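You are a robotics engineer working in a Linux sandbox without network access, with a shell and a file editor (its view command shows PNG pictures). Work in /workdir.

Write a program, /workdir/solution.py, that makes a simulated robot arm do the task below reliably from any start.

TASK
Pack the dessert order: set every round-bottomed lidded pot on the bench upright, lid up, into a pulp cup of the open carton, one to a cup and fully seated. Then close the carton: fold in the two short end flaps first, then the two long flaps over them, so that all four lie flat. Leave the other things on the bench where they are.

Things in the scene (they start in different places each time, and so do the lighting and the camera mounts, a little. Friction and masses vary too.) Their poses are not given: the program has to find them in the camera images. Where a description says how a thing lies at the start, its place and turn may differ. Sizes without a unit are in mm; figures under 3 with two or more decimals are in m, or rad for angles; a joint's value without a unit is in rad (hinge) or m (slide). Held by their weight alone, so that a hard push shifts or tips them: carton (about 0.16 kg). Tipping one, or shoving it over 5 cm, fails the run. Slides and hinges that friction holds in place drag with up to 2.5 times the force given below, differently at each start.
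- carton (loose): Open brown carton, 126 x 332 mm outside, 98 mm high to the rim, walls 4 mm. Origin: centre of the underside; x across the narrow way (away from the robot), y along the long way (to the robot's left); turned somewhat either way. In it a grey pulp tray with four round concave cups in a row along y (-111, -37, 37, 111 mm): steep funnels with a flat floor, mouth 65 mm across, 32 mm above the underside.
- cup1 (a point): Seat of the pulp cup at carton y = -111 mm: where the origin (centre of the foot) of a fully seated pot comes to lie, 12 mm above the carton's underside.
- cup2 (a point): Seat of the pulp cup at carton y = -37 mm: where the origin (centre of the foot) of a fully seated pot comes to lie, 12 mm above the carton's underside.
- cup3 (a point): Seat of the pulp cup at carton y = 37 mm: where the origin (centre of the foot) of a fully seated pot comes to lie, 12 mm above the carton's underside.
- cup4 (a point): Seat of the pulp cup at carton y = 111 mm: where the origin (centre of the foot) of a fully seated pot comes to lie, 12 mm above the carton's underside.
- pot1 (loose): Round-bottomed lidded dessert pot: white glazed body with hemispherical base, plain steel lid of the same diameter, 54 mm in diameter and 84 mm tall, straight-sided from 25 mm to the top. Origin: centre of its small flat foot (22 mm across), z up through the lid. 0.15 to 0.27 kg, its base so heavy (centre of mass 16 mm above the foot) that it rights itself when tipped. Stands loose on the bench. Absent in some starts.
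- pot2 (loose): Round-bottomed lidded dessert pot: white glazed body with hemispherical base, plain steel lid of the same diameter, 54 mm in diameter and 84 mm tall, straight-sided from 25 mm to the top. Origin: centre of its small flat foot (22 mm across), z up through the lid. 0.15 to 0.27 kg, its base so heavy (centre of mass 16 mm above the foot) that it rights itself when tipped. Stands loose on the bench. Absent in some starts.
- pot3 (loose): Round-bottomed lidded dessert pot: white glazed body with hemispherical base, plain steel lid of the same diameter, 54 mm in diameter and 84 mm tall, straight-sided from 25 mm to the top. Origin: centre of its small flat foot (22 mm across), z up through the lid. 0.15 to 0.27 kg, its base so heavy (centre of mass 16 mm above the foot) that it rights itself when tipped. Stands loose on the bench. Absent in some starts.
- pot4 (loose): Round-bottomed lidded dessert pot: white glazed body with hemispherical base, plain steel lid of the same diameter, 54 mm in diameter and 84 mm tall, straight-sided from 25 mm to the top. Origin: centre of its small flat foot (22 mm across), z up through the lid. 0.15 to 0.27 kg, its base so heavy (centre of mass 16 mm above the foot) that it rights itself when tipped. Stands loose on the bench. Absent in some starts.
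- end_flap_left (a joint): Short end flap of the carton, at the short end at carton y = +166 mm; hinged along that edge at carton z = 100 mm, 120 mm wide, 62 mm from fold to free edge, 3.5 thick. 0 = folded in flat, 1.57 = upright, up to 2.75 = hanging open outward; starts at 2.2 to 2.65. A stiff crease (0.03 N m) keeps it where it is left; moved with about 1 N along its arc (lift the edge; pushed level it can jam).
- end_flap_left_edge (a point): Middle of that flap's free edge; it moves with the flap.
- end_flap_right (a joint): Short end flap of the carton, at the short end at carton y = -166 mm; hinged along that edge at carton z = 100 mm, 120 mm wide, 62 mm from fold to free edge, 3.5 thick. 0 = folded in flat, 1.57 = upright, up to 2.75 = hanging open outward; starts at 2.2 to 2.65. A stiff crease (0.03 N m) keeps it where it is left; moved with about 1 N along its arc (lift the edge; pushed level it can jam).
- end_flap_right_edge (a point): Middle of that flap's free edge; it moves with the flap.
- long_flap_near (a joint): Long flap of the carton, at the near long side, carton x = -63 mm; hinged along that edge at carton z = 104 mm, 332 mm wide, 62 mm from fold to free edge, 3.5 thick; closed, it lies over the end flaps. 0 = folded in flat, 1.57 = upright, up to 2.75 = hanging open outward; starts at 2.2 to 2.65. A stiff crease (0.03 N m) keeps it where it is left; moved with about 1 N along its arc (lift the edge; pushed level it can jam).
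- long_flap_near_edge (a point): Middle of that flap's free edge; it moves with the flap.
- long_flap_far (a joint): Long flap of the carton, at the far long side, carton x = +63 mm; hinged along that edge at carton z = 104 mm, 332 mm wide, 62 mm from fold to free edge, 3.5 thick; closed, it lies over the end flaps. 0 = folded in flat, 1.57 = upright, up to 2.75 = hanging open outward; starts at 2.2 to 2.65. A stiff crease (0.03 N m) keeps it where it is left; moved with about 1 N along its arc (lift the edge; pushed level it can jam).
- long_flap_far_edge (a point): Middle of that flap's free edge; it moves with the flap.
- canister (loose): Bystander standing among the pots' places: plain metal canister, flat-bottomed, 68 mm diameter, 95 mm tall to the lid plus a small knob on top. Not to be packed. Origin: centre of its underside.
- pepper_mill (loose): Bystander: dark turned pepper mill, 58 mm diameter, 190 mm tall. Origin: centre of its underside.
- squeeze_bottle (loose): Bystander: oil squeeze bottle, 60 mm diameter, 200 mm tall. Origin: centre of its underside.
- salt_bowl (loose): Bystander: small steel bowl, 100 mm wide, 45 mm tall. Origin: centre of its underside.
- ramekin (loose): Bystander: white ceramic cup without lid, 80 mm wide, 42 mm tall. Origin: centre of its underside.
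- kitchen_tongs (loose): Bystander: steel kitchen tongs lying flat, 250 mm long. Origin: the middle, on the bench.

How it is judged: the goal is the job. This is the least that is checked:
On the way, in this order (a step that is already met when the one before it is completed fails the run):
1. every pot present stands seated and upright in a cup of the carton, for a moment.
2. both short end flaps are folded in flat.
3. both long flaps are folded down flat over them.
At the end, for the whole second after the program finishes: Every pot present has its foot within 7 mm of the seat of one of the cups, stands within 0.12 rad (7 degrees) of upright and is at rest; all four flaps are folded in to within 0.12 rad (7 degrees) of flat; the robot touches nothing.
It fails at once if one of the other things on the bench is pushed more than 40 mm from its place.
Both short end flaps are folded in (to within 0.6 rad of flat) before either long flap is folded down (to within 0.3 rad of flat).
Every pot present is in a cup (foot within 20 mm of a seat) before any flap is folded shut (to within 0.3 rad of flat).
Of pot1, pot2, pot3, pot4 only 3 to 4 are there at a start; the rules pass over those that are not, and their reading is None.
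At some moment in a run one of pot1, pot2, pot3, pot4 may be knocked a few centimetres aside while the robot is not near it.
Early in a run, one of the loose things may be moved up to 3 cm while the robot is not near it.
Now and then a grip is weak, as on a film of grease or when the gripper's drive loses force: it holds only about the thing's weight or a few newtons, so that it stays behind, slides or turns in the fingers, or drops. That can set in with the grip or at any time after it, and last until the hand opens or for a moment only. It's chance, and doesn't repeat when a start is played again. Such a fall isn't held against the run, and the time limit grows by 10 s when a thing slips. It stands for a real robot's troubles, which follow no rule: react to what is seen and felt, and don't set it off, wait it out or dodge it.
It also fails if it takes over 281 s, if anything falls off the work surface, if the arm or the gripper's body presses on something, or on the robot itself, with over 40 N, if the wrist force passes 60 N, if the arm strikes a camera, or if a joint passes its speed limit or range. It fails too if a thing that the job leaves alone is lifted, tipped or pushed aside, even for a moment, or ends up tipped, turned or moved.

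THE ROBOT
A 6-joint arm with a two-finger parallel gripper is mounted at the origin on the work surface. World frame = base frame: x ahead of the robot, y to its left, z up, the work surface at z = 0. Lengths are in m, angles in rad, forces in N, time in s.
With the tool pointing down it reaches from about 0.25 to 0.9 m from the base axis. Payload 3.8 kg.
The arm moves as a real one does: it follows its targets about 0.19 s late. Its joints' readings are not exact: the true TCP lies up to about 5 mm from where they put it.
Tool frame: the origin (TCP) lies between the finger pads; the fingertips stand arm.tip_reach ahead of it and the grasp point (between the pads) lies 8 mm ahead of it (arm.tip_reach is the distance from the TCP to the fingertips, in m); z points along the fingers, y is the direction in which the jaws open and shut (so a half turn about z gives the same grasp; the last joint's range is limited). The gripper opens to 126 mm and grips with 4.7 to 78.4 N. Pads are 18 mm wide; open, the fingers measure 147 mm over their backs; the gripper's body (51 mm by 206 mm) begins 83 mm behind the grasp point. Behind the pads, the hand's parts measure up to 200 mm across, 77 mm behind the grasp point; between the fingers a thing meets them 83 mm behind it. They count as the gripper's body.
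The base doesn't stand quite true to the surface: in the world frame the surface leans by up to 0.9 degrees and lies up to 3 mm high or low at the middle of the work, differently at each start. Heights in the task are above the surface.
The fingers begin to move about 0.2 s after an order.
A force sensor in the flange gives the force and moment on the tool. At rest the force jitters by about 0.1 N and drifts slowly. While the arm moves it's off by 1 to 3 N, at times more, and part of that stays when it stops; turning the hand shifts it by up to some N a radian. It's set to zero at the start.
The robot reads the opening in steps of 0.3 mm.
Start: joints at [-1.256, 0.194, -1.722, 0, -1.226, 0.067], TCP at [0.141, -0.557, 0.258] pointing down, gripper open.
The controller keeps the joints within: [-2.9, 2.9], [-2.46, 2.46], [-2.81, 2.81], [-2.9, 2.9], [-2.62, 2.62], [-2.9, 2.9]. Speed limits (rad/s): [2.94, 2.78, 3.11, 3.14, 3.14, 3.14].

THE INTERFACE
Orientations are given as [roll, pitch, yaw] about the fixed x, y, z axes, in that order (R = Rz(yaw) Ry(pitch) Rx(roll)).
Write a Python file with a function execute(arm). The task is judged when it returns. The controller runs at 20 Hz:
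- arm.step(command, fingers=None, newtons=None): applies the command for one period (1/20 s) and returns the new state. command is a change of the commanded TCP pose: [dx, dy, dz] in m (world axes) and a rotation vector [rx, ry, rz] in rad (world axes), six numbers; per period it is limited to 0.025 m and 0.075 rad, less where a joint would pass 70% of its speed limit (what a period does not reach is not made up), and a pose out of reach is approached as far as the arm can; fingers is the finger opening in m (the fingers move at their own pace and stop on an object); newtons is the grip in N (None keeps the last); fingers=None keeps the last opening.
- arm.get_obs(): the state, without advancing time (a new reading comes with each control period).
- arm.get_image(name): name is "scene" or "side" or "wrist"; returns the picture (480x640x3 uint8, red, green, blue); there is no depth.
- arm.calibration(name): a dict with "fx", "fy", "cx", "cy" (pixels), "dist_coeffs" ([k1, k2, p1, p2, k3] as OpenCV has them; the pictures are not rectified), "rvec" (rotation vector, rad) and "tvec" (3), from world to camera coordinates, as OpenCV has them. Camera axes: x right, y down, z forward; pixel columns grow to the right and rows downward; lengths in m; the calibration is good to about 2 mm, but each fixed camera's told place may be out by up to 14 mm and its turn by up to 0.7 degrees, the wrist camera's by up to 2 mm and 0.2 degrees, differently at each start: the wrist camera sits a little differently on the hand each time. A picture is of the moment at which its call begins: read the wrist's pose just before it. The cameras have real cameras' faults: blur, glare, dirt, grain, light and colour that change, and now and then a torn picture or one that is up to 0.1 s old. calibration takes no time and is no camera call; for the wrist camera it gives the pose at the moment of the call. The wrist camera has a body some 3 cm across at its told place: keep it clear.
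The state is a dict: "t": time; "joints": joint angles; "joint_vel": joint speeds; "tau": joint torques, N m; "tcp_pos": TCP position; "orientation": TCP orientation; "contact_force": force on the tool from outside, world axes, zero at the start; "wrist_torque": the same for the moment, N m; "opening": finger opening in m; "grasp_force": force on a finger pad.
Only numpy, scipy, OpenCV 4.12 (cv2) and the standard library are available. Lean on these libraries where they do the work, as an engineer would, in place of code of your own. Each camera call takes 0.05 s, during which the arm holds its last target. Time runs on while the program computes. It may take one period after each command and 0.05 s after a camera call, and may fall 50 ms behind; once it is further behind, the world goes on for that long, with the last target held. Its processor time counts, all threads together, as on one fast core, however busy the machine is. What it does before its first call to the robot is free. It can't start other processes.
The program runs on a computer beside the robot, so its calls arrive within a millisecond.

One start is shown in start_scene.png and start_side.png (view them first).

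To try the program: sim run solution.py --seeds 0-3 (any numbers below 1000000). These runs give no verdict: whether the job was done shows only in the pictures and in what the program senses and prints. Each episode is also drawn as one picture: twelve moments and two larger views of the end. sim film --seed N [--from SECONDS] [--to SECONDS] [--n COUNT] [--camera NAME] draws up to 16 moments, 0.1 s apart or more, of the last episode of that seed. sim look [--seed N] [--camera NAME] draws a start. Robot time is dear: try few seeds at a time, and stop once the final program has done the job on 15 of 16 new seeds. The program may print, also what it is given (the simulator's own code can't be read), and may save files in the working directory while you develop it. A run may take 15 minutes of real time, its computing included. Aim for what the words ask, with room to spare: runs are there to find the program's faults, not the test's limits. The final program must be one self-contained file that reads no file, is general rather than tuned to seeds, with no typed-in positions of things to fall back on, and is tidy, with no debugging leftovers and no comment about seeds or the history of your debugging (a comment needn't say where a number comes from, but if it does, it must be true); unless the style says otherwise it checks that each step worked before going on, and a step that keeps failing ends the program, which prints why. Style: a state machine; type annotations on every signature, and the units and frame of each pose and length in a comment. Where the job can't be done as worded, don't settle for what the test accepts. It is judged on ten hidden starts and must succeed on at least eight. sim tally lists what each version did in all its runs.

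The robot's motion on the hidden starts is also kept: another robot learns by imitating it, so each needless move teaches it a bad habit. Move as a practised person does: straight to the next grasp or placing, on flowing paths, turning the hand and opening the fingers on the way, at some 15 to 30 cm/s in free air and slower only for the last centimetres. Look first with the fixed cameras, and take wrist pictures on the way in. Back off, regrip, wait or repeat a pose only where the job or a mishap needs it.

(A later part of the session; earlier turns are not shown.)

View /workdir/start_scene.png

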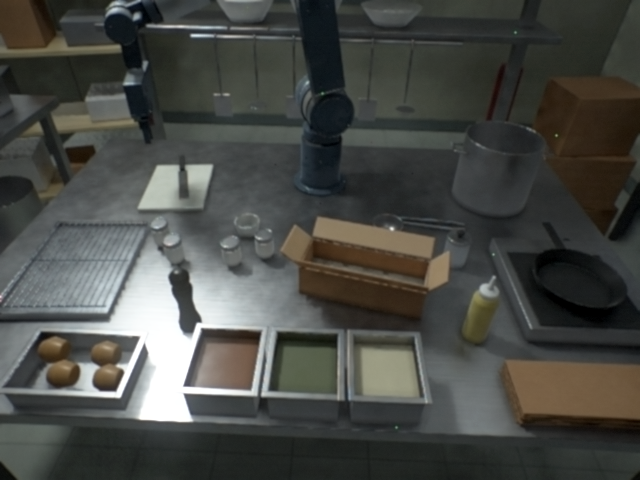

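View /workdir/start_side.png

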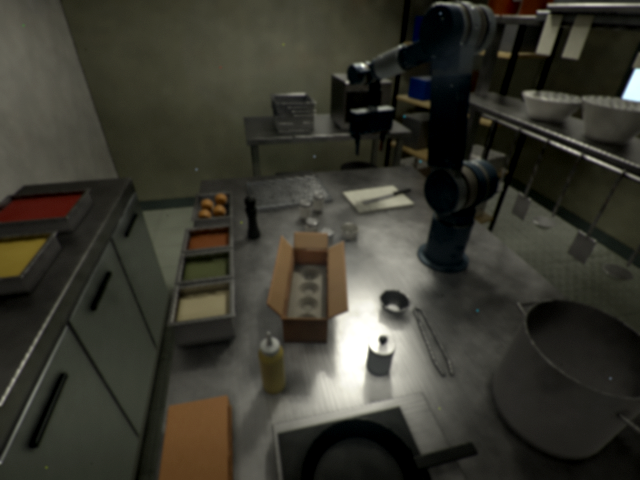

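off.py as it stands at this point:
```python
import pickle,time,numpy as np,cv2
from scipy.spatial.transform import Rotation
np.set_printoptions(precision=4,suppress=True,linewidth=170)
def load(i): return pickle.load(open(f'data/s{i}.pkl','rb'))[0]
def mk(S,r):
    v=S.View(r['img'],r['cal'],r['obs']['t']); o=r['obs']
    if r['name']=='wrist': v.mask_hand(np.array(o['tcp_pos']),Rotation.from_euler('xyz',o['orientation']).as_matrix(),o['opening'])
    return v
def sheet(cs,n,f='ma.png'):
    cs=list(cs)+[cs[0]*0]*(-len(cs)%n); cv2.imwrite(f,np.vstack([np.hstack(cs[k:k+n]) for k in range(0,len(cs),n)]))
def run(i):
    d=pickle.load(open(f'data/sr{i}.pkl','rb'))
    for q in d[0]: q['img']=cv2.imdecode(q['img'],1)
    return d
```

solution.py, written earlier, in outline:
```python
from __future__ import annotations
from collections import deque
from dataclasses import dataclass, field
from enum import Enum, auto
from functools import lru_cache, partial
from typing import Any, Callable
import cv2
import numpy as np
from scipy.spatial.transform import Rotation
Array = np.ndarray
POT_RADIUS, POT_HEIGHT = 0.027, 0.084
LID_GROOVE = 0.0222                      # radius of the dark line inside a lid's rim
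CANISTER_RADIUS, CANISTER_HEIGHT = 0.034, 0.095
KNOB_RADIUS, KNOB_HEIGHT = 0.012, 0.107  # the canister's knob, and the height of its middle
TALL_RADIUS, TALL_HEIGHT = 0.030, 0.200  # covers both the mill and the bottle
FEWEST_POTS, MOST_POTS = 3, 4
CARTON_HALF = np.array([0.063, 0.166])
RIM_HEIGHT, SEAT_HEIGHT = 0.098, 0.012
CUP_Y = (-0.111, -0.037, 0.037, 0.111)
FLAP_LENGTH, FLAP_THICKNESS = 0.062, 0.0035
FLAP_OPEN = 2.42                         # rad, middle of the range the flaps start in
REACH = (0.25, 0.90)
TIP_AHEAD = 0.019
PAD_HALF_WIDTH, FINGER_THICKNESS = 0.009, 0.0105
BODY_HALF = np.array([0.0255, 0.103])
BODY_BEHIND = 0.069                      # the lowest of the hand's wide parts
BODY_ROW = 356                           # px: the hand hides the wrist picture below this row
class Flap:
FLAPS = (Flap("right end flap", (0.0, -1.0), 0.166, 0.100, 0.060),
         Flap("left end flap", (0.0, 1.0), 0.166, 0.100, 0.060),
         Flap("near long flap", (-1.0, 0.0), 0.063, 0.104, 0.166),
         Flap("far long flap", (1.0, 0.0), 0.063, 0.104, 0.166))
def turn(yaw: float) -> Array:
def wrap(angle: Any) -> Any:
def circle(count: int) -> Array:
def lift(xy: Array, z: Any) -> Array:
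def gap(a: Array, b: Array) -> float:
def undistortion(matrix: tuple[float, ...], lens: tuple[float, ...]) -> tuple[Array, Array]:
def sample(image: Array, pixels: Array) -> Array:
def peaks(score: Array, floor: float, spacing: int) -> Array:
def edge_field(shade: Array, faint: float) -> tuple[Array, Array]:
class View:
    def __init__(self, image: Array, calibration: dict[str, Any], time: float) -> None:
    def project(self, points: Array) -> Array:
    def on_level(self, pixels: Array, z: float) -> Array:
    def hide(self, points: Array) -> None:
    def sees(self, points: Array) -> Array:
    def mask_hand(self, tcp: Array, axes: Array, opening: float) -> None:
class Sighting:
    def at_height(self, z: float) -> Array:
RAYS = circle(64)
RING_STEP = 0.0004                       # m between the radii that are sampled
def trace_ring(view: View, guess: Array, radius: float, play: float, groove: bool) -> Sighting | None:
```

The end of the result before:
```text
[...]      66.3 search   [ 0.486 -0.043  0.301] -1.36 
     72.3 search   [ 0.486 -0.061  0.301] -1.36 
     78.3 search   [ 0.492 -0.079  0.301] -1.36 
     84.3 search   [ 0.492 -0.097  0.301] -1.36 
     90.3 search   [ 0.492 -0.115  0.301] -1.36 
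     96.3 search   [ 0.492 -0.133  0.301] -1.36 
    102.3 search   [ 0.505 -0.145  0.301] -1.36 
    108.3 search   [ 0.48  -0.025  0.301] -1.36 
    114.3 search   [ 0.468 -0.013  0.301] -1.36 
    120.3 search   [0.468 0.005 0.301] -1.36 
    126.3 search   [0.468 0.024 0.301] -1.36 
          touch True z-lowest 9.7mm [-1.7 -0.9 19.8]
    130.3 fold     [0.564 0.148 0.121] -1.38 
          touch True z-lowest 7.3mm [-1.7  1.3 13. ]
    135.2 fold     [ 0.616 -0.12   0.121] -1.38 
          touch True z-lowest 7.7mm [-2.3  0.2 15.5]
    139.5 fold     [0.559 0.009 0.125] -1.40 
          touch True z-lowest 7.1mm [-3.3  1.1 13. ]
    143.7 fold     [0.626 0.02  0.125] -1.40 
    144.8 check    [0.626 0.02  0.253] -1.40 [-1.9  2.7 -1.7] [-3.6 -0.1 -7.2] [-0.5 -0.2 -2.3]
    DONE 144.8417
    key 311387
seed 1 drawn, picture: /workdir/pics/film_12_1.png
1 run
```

```bash
cd /workdir; cat > show.py <<'E'
from off import *
import sys,solution as S
P,log,ev,hint,looks=run(sys.argv[1]); ims=[]
ts=[float(a) for a in sys.argv[2:]]
for t in ts:
    r=min((p for p in P if p['name']=='wrist'),key=lambda p:abs(p['obs']['t']-t)); v=mk(S,r); c=r['cal']
    im=cv2.undistort(r['img'],np.array([[c['fx'],0,c['cx']],[0,c['fy'],c['cy']],[0,0,1]]),np.array(c['dist_coeffs']))[:,:,::-1].copy()
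    cv2.drawContours(im,cv2.findContours((v.clear<.5).astype('u1'),1,1)[0],-1,(0,255,255),1)
    C=S.Carton(r['carton']); w,n=S.outline(v,C,4)
    for p in v.project(w@C.corners().reshape(-1,3)): cv2.circle(im,tuple(np.rint(p).astype(int)),1,(0,255,0),-1)
    for c,n in r['pots']: cv2.polylines(im,[np.rint(v.project(S.lift(c[:2]+S.RAYS*.029,c[2]))).astype('i4')],True,(0,0,255) if n>1 else (255,0,0),1)
    cv2.putText(im,'%.1f %s'%(r['obs']['t'],r['tag']),(5,20),0,.7,(0,0,255),2); ims.append(im[:390])
sheet(ims,3)
E
cat > lg.py <<'E'
from off import *
import sys
P,log,ev,hint,looks=pickle.load(open(f'data/sr{sys.argv[1]}.pkl','rb'))
for o,tg,e in log:
    if float(sys.argv[2])<=o['t']<=float(sys.argv[3]): print('%.2f %-6s'%(o['t'],e[:6]),(tg*1000).round(1),(o['tcp_pos']*1000).round(1),o['contact_force'].round(1),'%.1f %.1f'%(o['opening']*1000,o['grasp_force']))
E
python3 show.py 1 2.9 4.2 5.6 7 9.3 10.2 10.6 48.3 49.3 55.5 56.8 57.2; python3 lg.py 1 4.3 5.6; python3 lg.py 1 18.7 20.2; python3 lg.py 1 127.5 130.6
```

View /workdir/ma.png

```text
4.34 approa [ 558.  -294.2  105.2] [ 560.7 -292.7  145.7] [ 0.4 -0.2  0.9] 76.0 0.0
4.44 approa [ 558.  -294.2   96.4] [ 560.5 -292.9  125.7] [ 0.1 -0.4  0.4] 76.0 0.0
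4.49 approa [ 558.  -294.2   92. ] [ 560.  -292.8  117.3] [0.  1.4 0.5] 76.0 0.0
4.54 approa [ 558.  -294.2   86.9] [ 559.7 -293.   110. ] [0.8 0.4 0.6] 76.0 0.0
4.64 approa [ 558.  -294.2   83.7] [ 559.3 -293.7   98. ] [ 1.1 -0.2  0.1] 76.0 0.0
4.69 approa [ 558.  -294.2   82.6] [ 558.9 -294.    93.6] [ 0.6 -0.7 -0.8] 76.0 0.0
4.74 grasp  [ 558.  -294.2   82.6] [ 558.7 -294.3   90.2] [ 1.   0.2 -0.1] 76.0 0.0
4.84 grasp  [ 558.  -294.2   82.6] [ 558.5 -294.7   86.2] [0.4 0.3 0.2] 76.0 0.0
4.89 grasp  [ 558.  -294.2   82.6] [ 558.5 -294.8   85.3] [0.3 0.3 0.3] 76.0 0.0
4.94 grasp  [ 558.  -294.2   82.6] [ 558.6 -295.    84.9] [0.6 0.3 0.4] 71.1 0.0
5.04 grasp  [ 558.  -294.2   82.6] [ 558.7 -295.1   84.7] [1.1 0.3 0.4] 53.6 40.0
5.09 carry  [ 558.  -294.2   85.2] [ 558.7 -295.1   84.6] [-0.4  0.1  2.5] 53.6 39.9
5.14 carry  [ 558.  -294.2   94.9] [ 558.7 -295.2   84.6] [-0.1 -0.1  2.4] 53.6 39.9
5.24 carry  [ 558.  -294.2  110.5] [ 558.6 -295.1   84.7] [ 1.8  0.  -0.9] 53.6 39.8
5.29 carry  [ 558.  -294.2  121.5] [ 556.4 -294.1   85.8] [-0.1 -0.6 -4.4] 53.6 39.8
5.34 carry  [ 558.  -294.2  138. ] [ 553.4 -292.8   89.9] [-1.3 -0.3 -5.5] 53.6 39.8
5.44 carry  [ 558.  -294.2  154.5] [ 552.9 -292.5  109.1] [ 0.3  0.4 -2.9] 53.6 39.8
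5.49 carry  [ 558.  -294.2  165.5] [ 554.5 -293.3  120.4] [ 1.1  0.  -2.9] 53.6 39.8
5.54 carry  [ 558.  -294.2  182. ] [ 555.2 -293.6  131.6] [ 1.8 -0.1 -1.7] 53.6 39.8
18.74 carry  [572.2 116.8 110.1] [573.8 118.2 136.9] [-1.  -0.4 -0.9] 53.6 39.9
18.84 carry  [572.2 116.8 106.1] [573.7 117.8 123.4] [-0.5  0.7 -1.5] 53.6 39.9
18.89 carry  [572.2 116.8 104.6] [573.2 117.4 118.2] [-1.  -0.4 -0.8] 53.6 39.9
18.94 carry  [572.2 116.8 103.1] [572.9 117.1 114. ] [-0.3 -0.6 -1.7] 53.6 39.9
19.04 seat   [572.2 116.8 102.2] [572.8 116.6 108.5] [-0.6 -0.5 -1.9] 53.6 39.9
19.09 seat   [572.2 116.8 101.3] [572.8 116.5 106.8] [-0.3 -0.4 -1.6] 53.6 39.9
19.14 seat   [572.2 116.8 100.4] [572.9 116.4 105.7] [-0.2 -0.6 -1.3] 53.6 39.9
19.19 seat   [572.2 116.8  99.5] [573.  116.3 104.8] [-0.4 -0.1 -1.2] 53.6 39.9
19.24 seat   [572.2 116.8  98.6] [573.1 116.3 103.9] [ 0.2  0.2 -1. ] 53.6 39.9
19.29 seat   [572.2 116.8  97.7] [573.  116.3 102.9] [ 0.3  0.1 -1.8] 53.6 39.9
19.34 seat   [572.2 116.8  96.8] [573.  116.2 101.9] [-0.2  0.1 -1.6] 53.6 39.9
19.39 seat   [572.2 116.8  95.9] [572.8 116.2 100.8] [ 0.4 -0.6 -1.6] 53.6 39.9
19.44 seat   [572.2 116.8  95. ] [572.7 116.2  99.8] [ 0.  -0.1 -1.4] 53.6 39.9
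19.49 seat   [572.2 116.8  94.1] [572.6 116.1  98.7] [-0.  -0.3 -1. ] 53.6 39.9
19.54 seat   [572.2 116.8  93.2] [572.6 116.1  97.7] [-0.5 -1.  -1.3] 53.6 39.9
19.59 seat   [572.2 116.8  92.3] [572.5 116.1  96.7] [-0.4 -0.6 -1.3] 53.6 39.9
19.64 seat   [572.2 116.8  91.4] [572.5 116.1  95.8] [-0.8 -0.7 -0.7] 53.6 39.9
19.69 seat   [572.2 116.8  90.5] [572.6 116.1  95.4] [-4.2 -0.9 23.2] 53.6 40.1
19.74 seat   [572.2 116.8  90.5] [572.7 116.1  95.3] [-5.4 -1.1 32.8] 53.6 40.2
19.79 seat   [572.2 116.8  95.1] [572.7 116.1  95.3] [-5.2 -0.8 32.6] 53.6 40.2
19.89 seat   [572.2 116.8  95.1] [572.7 116.1  95.3] [-5.2 -0.5 32.6] 53.6 40.2
19.94 seat   [572.2 116.8  95.1] [572.7 116.1  95.3] [-5.2 -0.7 32.8] 53.6 40.2
19.99 seat   [572.2 116.8  95.1] [572.  115.9  94.5] [-2.4 -1.1 -2.4] 58.5 0.0
20.09 seat   [572.2 116.8 100.9] [572.2 116.   94.8] [0.7 0.3 0.9] 72.9 0.0
20.14 seat   [572.2 116.8 107.4] [572.1 116.   94.7] [-0.6 -0.1  0.4] 74.9 0.0
20.19 seat   [572.2 116.8 123. ] [572.  116.   94.7] [ 0.   0.3 -1.1] 75.7 0.0
127.54 fold   [546.6 238.1 197.5] [537.4 220.2 213.9] [0.  0.2 1.1] 0.6 0.0
127.64 fold   [547.3 240.  183.9] [542.4 229.9 206.3] [ 0.2 -0.   0.7] 0.6 0.0
127.69 fold   [547.4 240.4 176. ] [544.2 233.1 202. ] [0.4 0.3 0.7] 0.6 0.0
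127.74 fold   [547.5 240.8 165.8] [546.  235.8 196.6] [0.2 0.5 0.7] 0.6 0.0
127.84 fold   [547.2 240.6 157.8] [550.3 240.  184.4] [1.8 1.5 0.7] 0.6 0.0
127.89 fold   [547.2 240.6 153.9] [550.3 240.5 177.5] [0.5 0.5 1.4] 0.6 0.0
127.94 fold   [547.2 240.6 149.4] [549.6 240.4 170.6] [0.4 0.1 0.2] 0.6 0.0
128.04 fold   [547.1 240.3 146.7] [547.8 239.6 158.8] [-0.2  0.3  0.1] 0.6 0.0
128.09 fold   [547.5 237.9 146.2] [547.3 239.4 154.7] [-0.2 -0.3 -0.5] 0.6 0.0
128.14 fold   [548.4 233.4 147.2] [547.1 239.3 151.9] [-0.4 -0.2  0.4] 0.6 0.0
128.19 fold   [549.2 228.7 148.5] [547.1 239.3 150.2] [0.7 0.6 0.1] 0.6 0.0
128.24 fold   [549.9 224.9 151.7] [546.9 238.9 149.3] [-0.4  1.4  0.7] 0.6 0.0
128.29 fold   [550.6 220.9 154.6] [546.8 237.  148.6] [-0.5  0.4  1.3] 0.6 0.0
128.34 fold   [551.4 216.7 157.3] [547.4 233.8 148.1] [ 0.6 -0.4 -0.2] 0.6 0.0
128.39 fold   [552.2 212.4 159.6] [548.6 229.9 148.4] [-0.1  0.7 -0.2] 0.6 0.0
128.44 fold   [553.  207.9 161.6] [550.4 225.6 150.1] [-1.4  3.1  0.3] 0.6 1.0
128.49 fold   [553.9 203.2 163.2] [551.5 220.9 153.2] [-1.6  4.2  3.8] 0.6 1.8
128.54 fold   [554.7 198.4 164.4] [552.5 216.1 156.6] [-2.2  1.2  1.3] 0.6 0.4
128.59 fold   [555.6 193.6 165.3] [553.7 211.1 159.7] [0.9 1.  2. ] 0.6 0.3
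128.64 fold   [556.5 188.7 165.8] [554.6 206.1 162.2] [0.6 0.9 0.6] 0.6 0.3
128.69 fold   [557.4 183.8 165.1] [555.5 201.  164. ] [0.3 1.4 0.8] 0.6 0.3
128.74 fold   [558.3 179.  164. ] [556.3 196.  165.2] [0.9 0.4 0.6] 0.6 0.3
128.79 fold   [559.1 174.3 162.5] [557.2 191.1 165.8] [-0.1 -0.6  0.1] 0.6 0.3
128.84 fold   [560.  169.9 160.3] [557.9 186.1 165.8] [0.6 1.6 1.7] 0.6 0.5
128.89 fold   [560.7 165.7 157.8] [558.3 181.1 165.2] [1.8 1.8 1.9] 0.6 0.4
128.94 fold   [561.4 161.8 154.8] [558.3 176.1 164. ] [-0.3  1.4  1.9] 0.6 0.4
128.99 fold   [562.1 158.3 151.2] [558.2 171.3 162.7] [-0.4  1.   0.4] 0.6 0.4
129.04 fold   [562.6 155.5 147.6] [559.2 167.1 161.2] [-0.9  1.   0.5] 0.6 0.4
129.09 fold   [563.  153.5 144.2] [560.3 163.3 159.6] [-0.6  1.2 -0.1] 0.6 0.4
129.14 fold   [563.2 152.  141.2] [561.4 159.9 157.5] [-0.7  0.5  2. ] 0.6 0.4
129.19 fold   [563.4 150.9 138.6] [562.3 157.  154.5] [-0.2  0.   1.4] 0.6 0.4
129.24 fold   [563.6 150.1 136.3] [563.  154.7 150.9] [ 0.2 -0.2  1.1] 0.6 0.4
129.29 fold   [563.7 149.4 134.3] [563.3 152.7 147.1] [ 1.4 -0.   0.8] 0.6 0.4
129.34 fold   [563.8 149.  132.6] [563.4 151.3 143.4] [ 1.1 -0.   1.2] 0.6 0.4
129.39 fold   [563.8 149.  131.7] [563.4 150.2 140.2] [ 0.1 -0.4  1.5] 0.6 0.4
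129.44 fold   [563.8 149.  130.8] [563.4 149.4 137.5] [-0.3  0.8  0.8] 0.6 0.4
129.49 fold   [563.8 149.  129.9] [563.4 148.9 135.5] [-0.5 -0.2  0.8] 0.6 0.4
129.54 fold   [563.8 149.  129. ] [563.5 148.7 133.9] [-0.2 -0.   1.9] 0.6 0.3
129.59 fold   [563.8 149.  128.1] [563.6 148.6 132.8] [-0.2 -0.7  1.5] 0.6 0.3
129.64 fold   [563.8 149.  127.2] [563.7 148.6 131.8] [-0.6 -0.4  1.6] 0.6 0.3
129.69 fold   [563.8 149.  126.3] [563.8 148.6 130.9] [-0.5 -0.7  1.5] 0.6 0.3
129.74 fold   [563.8 149.  125.4] [563.9 148.6 130. ] [-0.3 -0.4  1.8] 0.6 0.3
129.79 fold   [563.8 149.  124.5] [564.  148.6 129.1] [-0.6 -0.8  1.5] 0.6 0.3
129.84 fold   [563.8 149.  123.6] [564.  148.6 128.2] [-0.5 -0.7  2. ] 0.6 0.4
129.89 fold   [563.8 149.  122.7] [564.  148.5 127.3] [-0.1 -0.7  1.2] 0.6 0.4
129.94 fold   [563.8 149.  121.8] [564.  148.5 126.3] [ 0.1 -0.7  1. ] 0.6 0.4
129.99 fold   [563.8 149.  120.9] [564.  148.5 125.4] [ 0.  -1.1  1. ] 0.6 0.4
130.04 fold   [563.8 149.  120. ] [564.  148.4 124.4] [-0.3 -0.3  0.7] 0.6 0.4
130.09 fold   [563.8 149.  119.1] [564.  148.4 123.5] [ 0.3 -0.7  1.6] 0.6 0.4
130.14 fold   [563.8 149.  118.2] [564.  148.4 122.6] [ 0.3 -0.8  1.3] 0.6 0.4
130.19 fold   [563.8 149.  117.3] [564.  148.4 121.7] [ 0.2 -1.1  2.8] 0.6 1.4
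130.24 fold   [563.8 149.  116.4] [564.  148.4 121.3] [-2.2 -1.1 20.6] 0.6 10.2
130.29 fold   [563.8 149.  116.4] [564.1 148.4 121.1] [-4.3 -1.9 28.5] 0.6 14.0
130.34 fold   [563.8 149.  126.8] [564.1 148.4 121.1] [-5.5 -2.2 30.1] 0.6 14.7
130.39 fold   [563.8 149.  133.3] [564.1 148.4 121.1] [-5.3 -1.8 30. ] 0.6 14.8
130.44 fold   [563.8 149.  148.9] [564.1 148.4 121.1] [-3.7 -1.  27.2] 0.6 13.6
130.54 fold   [564.8 143.3 165.2] [560.4 147.2 125.4] [ 0.1  0.5 -0.6] 0.6 0.0
130.59 fold   [566.  137.  175.5] [558.9 146.4 131.2] [-1.5  0.5 -1. ] 0.6 0.0
```

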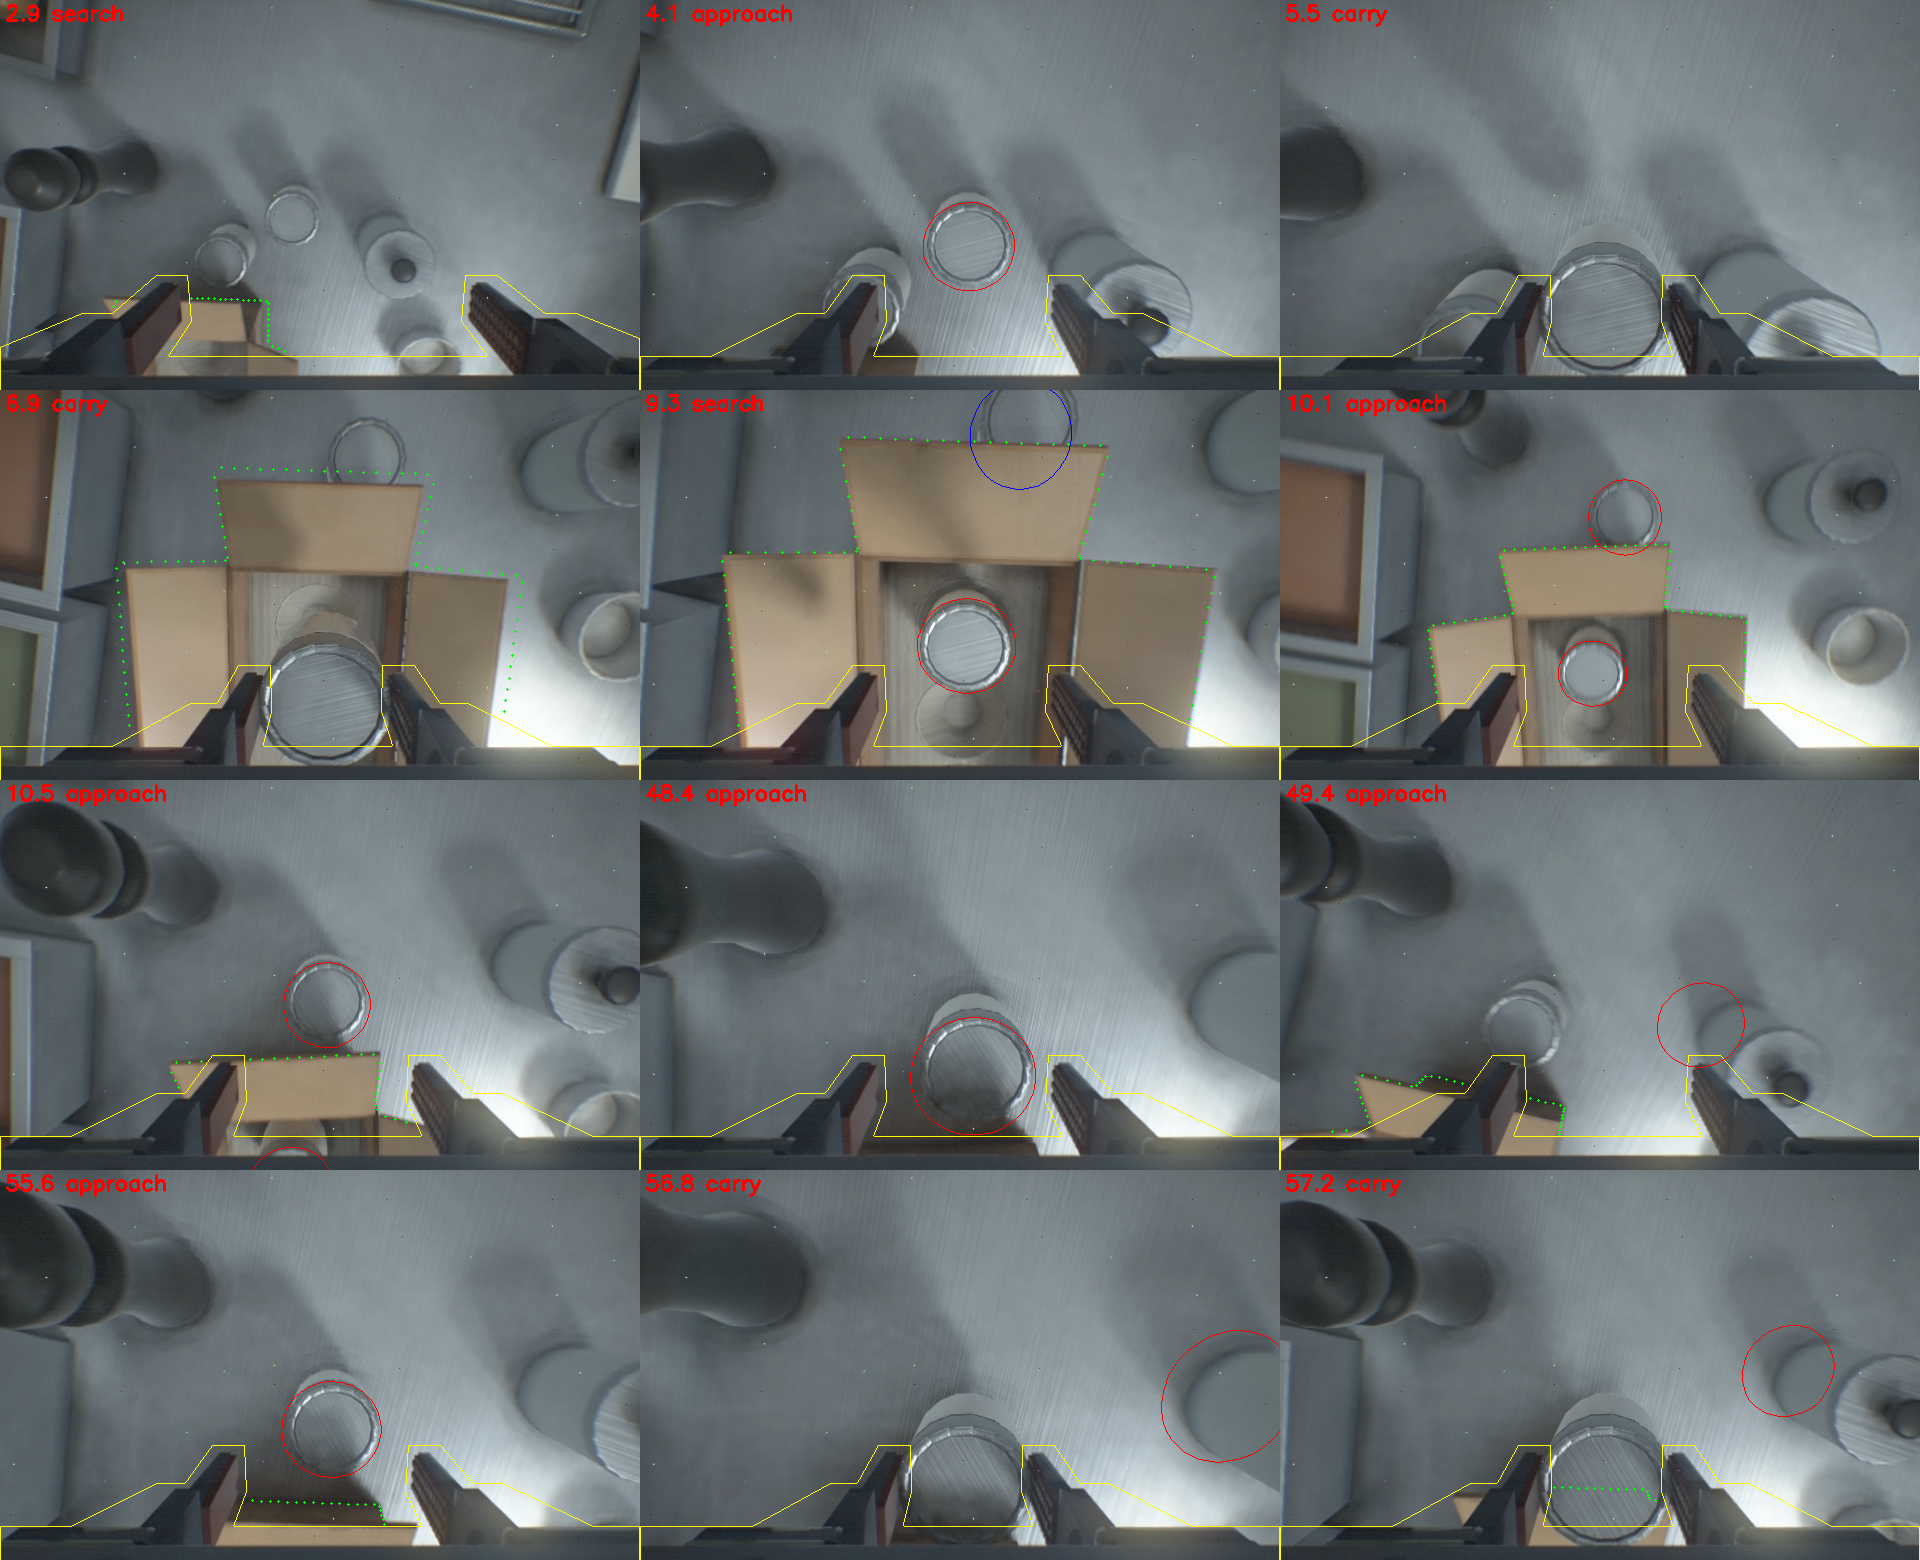

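```bash
cd /workdir; cat > t7.py <<'E'
from off import *
import solution as S,sys
def feats(v,s):
    c=s.centre; pts=S.lift(c[:2]+S.RAYS[:,None]*np.arange(0,.030,.0005)[:,None],c[2])
    sh=S.sample(v.shade,v.project(pts)); seen=v.sees(pts[:,40:54]).all(1); sh=sh[seen]
    bead=sh[:,46:52].max(1)-np.maximum(sh[:,42:47].min(1),sh[:,51:58].min(1))
    rough=np.abs(np.diff(sh[:,2:40:4],axis=1)).sum(1)
    return seen.mean(),np.median(sh[:,34:39].mean(1)-sh[:,:12].mean(1)),np.mean(bead>.02),np.median(rough)
S.is_lid=lambda v,r:r is not None and r.score>.45
rows=[]
sets=[load(i)[4:] for i in range(8)]+[[p for p in run(1)[0][2:280:2] if not p['holding']]]
for D in sets:
  for r in D:
    v=mk(S,r)
    for s in S.find_tops(v)[0]:
        p=s.at_height(.084); A=np.array([[.0007,0,p[0]-.035],[0,.0007,p[1]-.035],[0,0,.084],[0,0,1]])
        c=cv2.warpPerspective(np.exp(v.shade)-20,v.matrix@A,(100,100),flags=17).clip(0,255).astype('u1'); c=cv2.cvtColor(c,8)
        f=feats(v,s)
        cv2.putText(c,'%d z%d'%(s.score*100,s.centre[2]*1000),(0,10),0,.4,(0,0,255));cv2.putText(c,'%d %d %d %d'%tuple(100*x for x in f),(0,96),0,.38,(0,0,255))
        rows.append((f[2],c))
rows.sort(key=lambda r:r[0]); print(len(rows))
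L=[r[1] for r in rows]; sheet(L[:150]+L[150::6],19)
E
python3 t7.py; python3 - <<'E'
from off import *
P,log,ev,hint,looks=pickle.load(open('data/sr1.pkl','rb'))
for p in P[2:300:8]: print('%.1f'%p['obs']['t'],p['tag'][:4],p['carton'][:4],end=' | ')
print([(round(o['t'],2),o['contact_force'].round(0).tolist()) for o,_,e in log if e in('approach','search') and np.abs(o['contact_force']).max()>5])
E
```

View /workdir/ma.png

```text
399
0.9 sear [0.5918 0.004  0.0009 0.2057] | 2.5 sear [0.5918 0.004  0.0009 0.2057] | 4.1 appr [0.5975 0.005  0.0054 0.2176] | 5.7 carr [0.5975 0.005  0.0054 0.2176] | 7.3 carr [0.5982 0.0067 0.001  0.2073] | 9.7 appr [0.598  0.006  0.0008 0.2077] | 11.3 sear [0.5986 0.0068 0.0013 0.2074] | 12.9 sear [0.5969 0.0071 0.0038 0.2071] | 14.5 appr [ 0.5936  0.0075 -0.001   0.2146] | 16.1 carr [ 0.5937  0.0074 -0.0014  0.2126] | 17.7 carr [ 0.5947  0.0069 -0.001   0.2136] | 20.0 seat [ 0.5958  0.0083 -0.0008  0.2141] | 21.6 sear [ 0.5954  0.0086 -0.0011  0.2103] | 23.2 sear [ 0.5945  0.0077 -0.0024  0.2117] | 24.8 sear [ 0.5945  0.0078 -0.0025  0.2116] | 26.4 sear [ 0.5945  0.0078 -0.0025  0.2117] | 28.0 sear [ 0.5938  0.0073 -0.0038  0.2103] | 29.6 sear [0.5969 0.009  0.001  0.2153] | 31.2 sear [0.5969 0.0086 0.002  0.2152] | 32.8 sear [0.5969 0.0085 0.0021 0.2151] | 34.4 sear [0.597  0.0085 0.0021 0.2145] | 36.0 sear [0.597  0.0082 0.0023 0.2137] | 37.6 sear [0.597  0.0081 0.0024 0.2138] | 39.2 sear [0.597  0.0081 0.0024 0.2137] | 40.8 sear [0.5971 0.0058 0.0034 0.2104] | 42.4 sear [0.5908 0.0113 0.0039 0.1812] | 44.0 sear [0.5908 0.0113 0.0039 0.1812] | 45.6 sear [0.5908 0.0113 0.0039 0.1812] | 47.2 sear [0.5928 0.0153 0.0034 0.177 ] | 48.8 appr [0.5922 0.015  0.0039 0.1805] | 50.4 sear [0.5922 0.015  0.0039 0.1807] | 52.0 appr [0.5911 0.0157 0.0043 0.1781] | 53.6 sear [0.5925 0.0146 0.0025 0.1758] | 55.2 appr [0.5923 0.0151 0.0046 0.1791] | 56.8 carr [0.5923 0.0146 0.004  0.1797] | 58.4 carr [0.5916 0.0157 0.0005 0.176 ] | 60.9 sear [0.5911 0.0151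 0.0006 0.1747] | 62.5 sear [0.591  0.0161 0.0039 0.176 ] | [(51.09, [3.0, 5.0, 1.0]), (51.29, [3.0, 6.0, -0.0]), (51.79, [0.0, 7.0, 0.0])]
```

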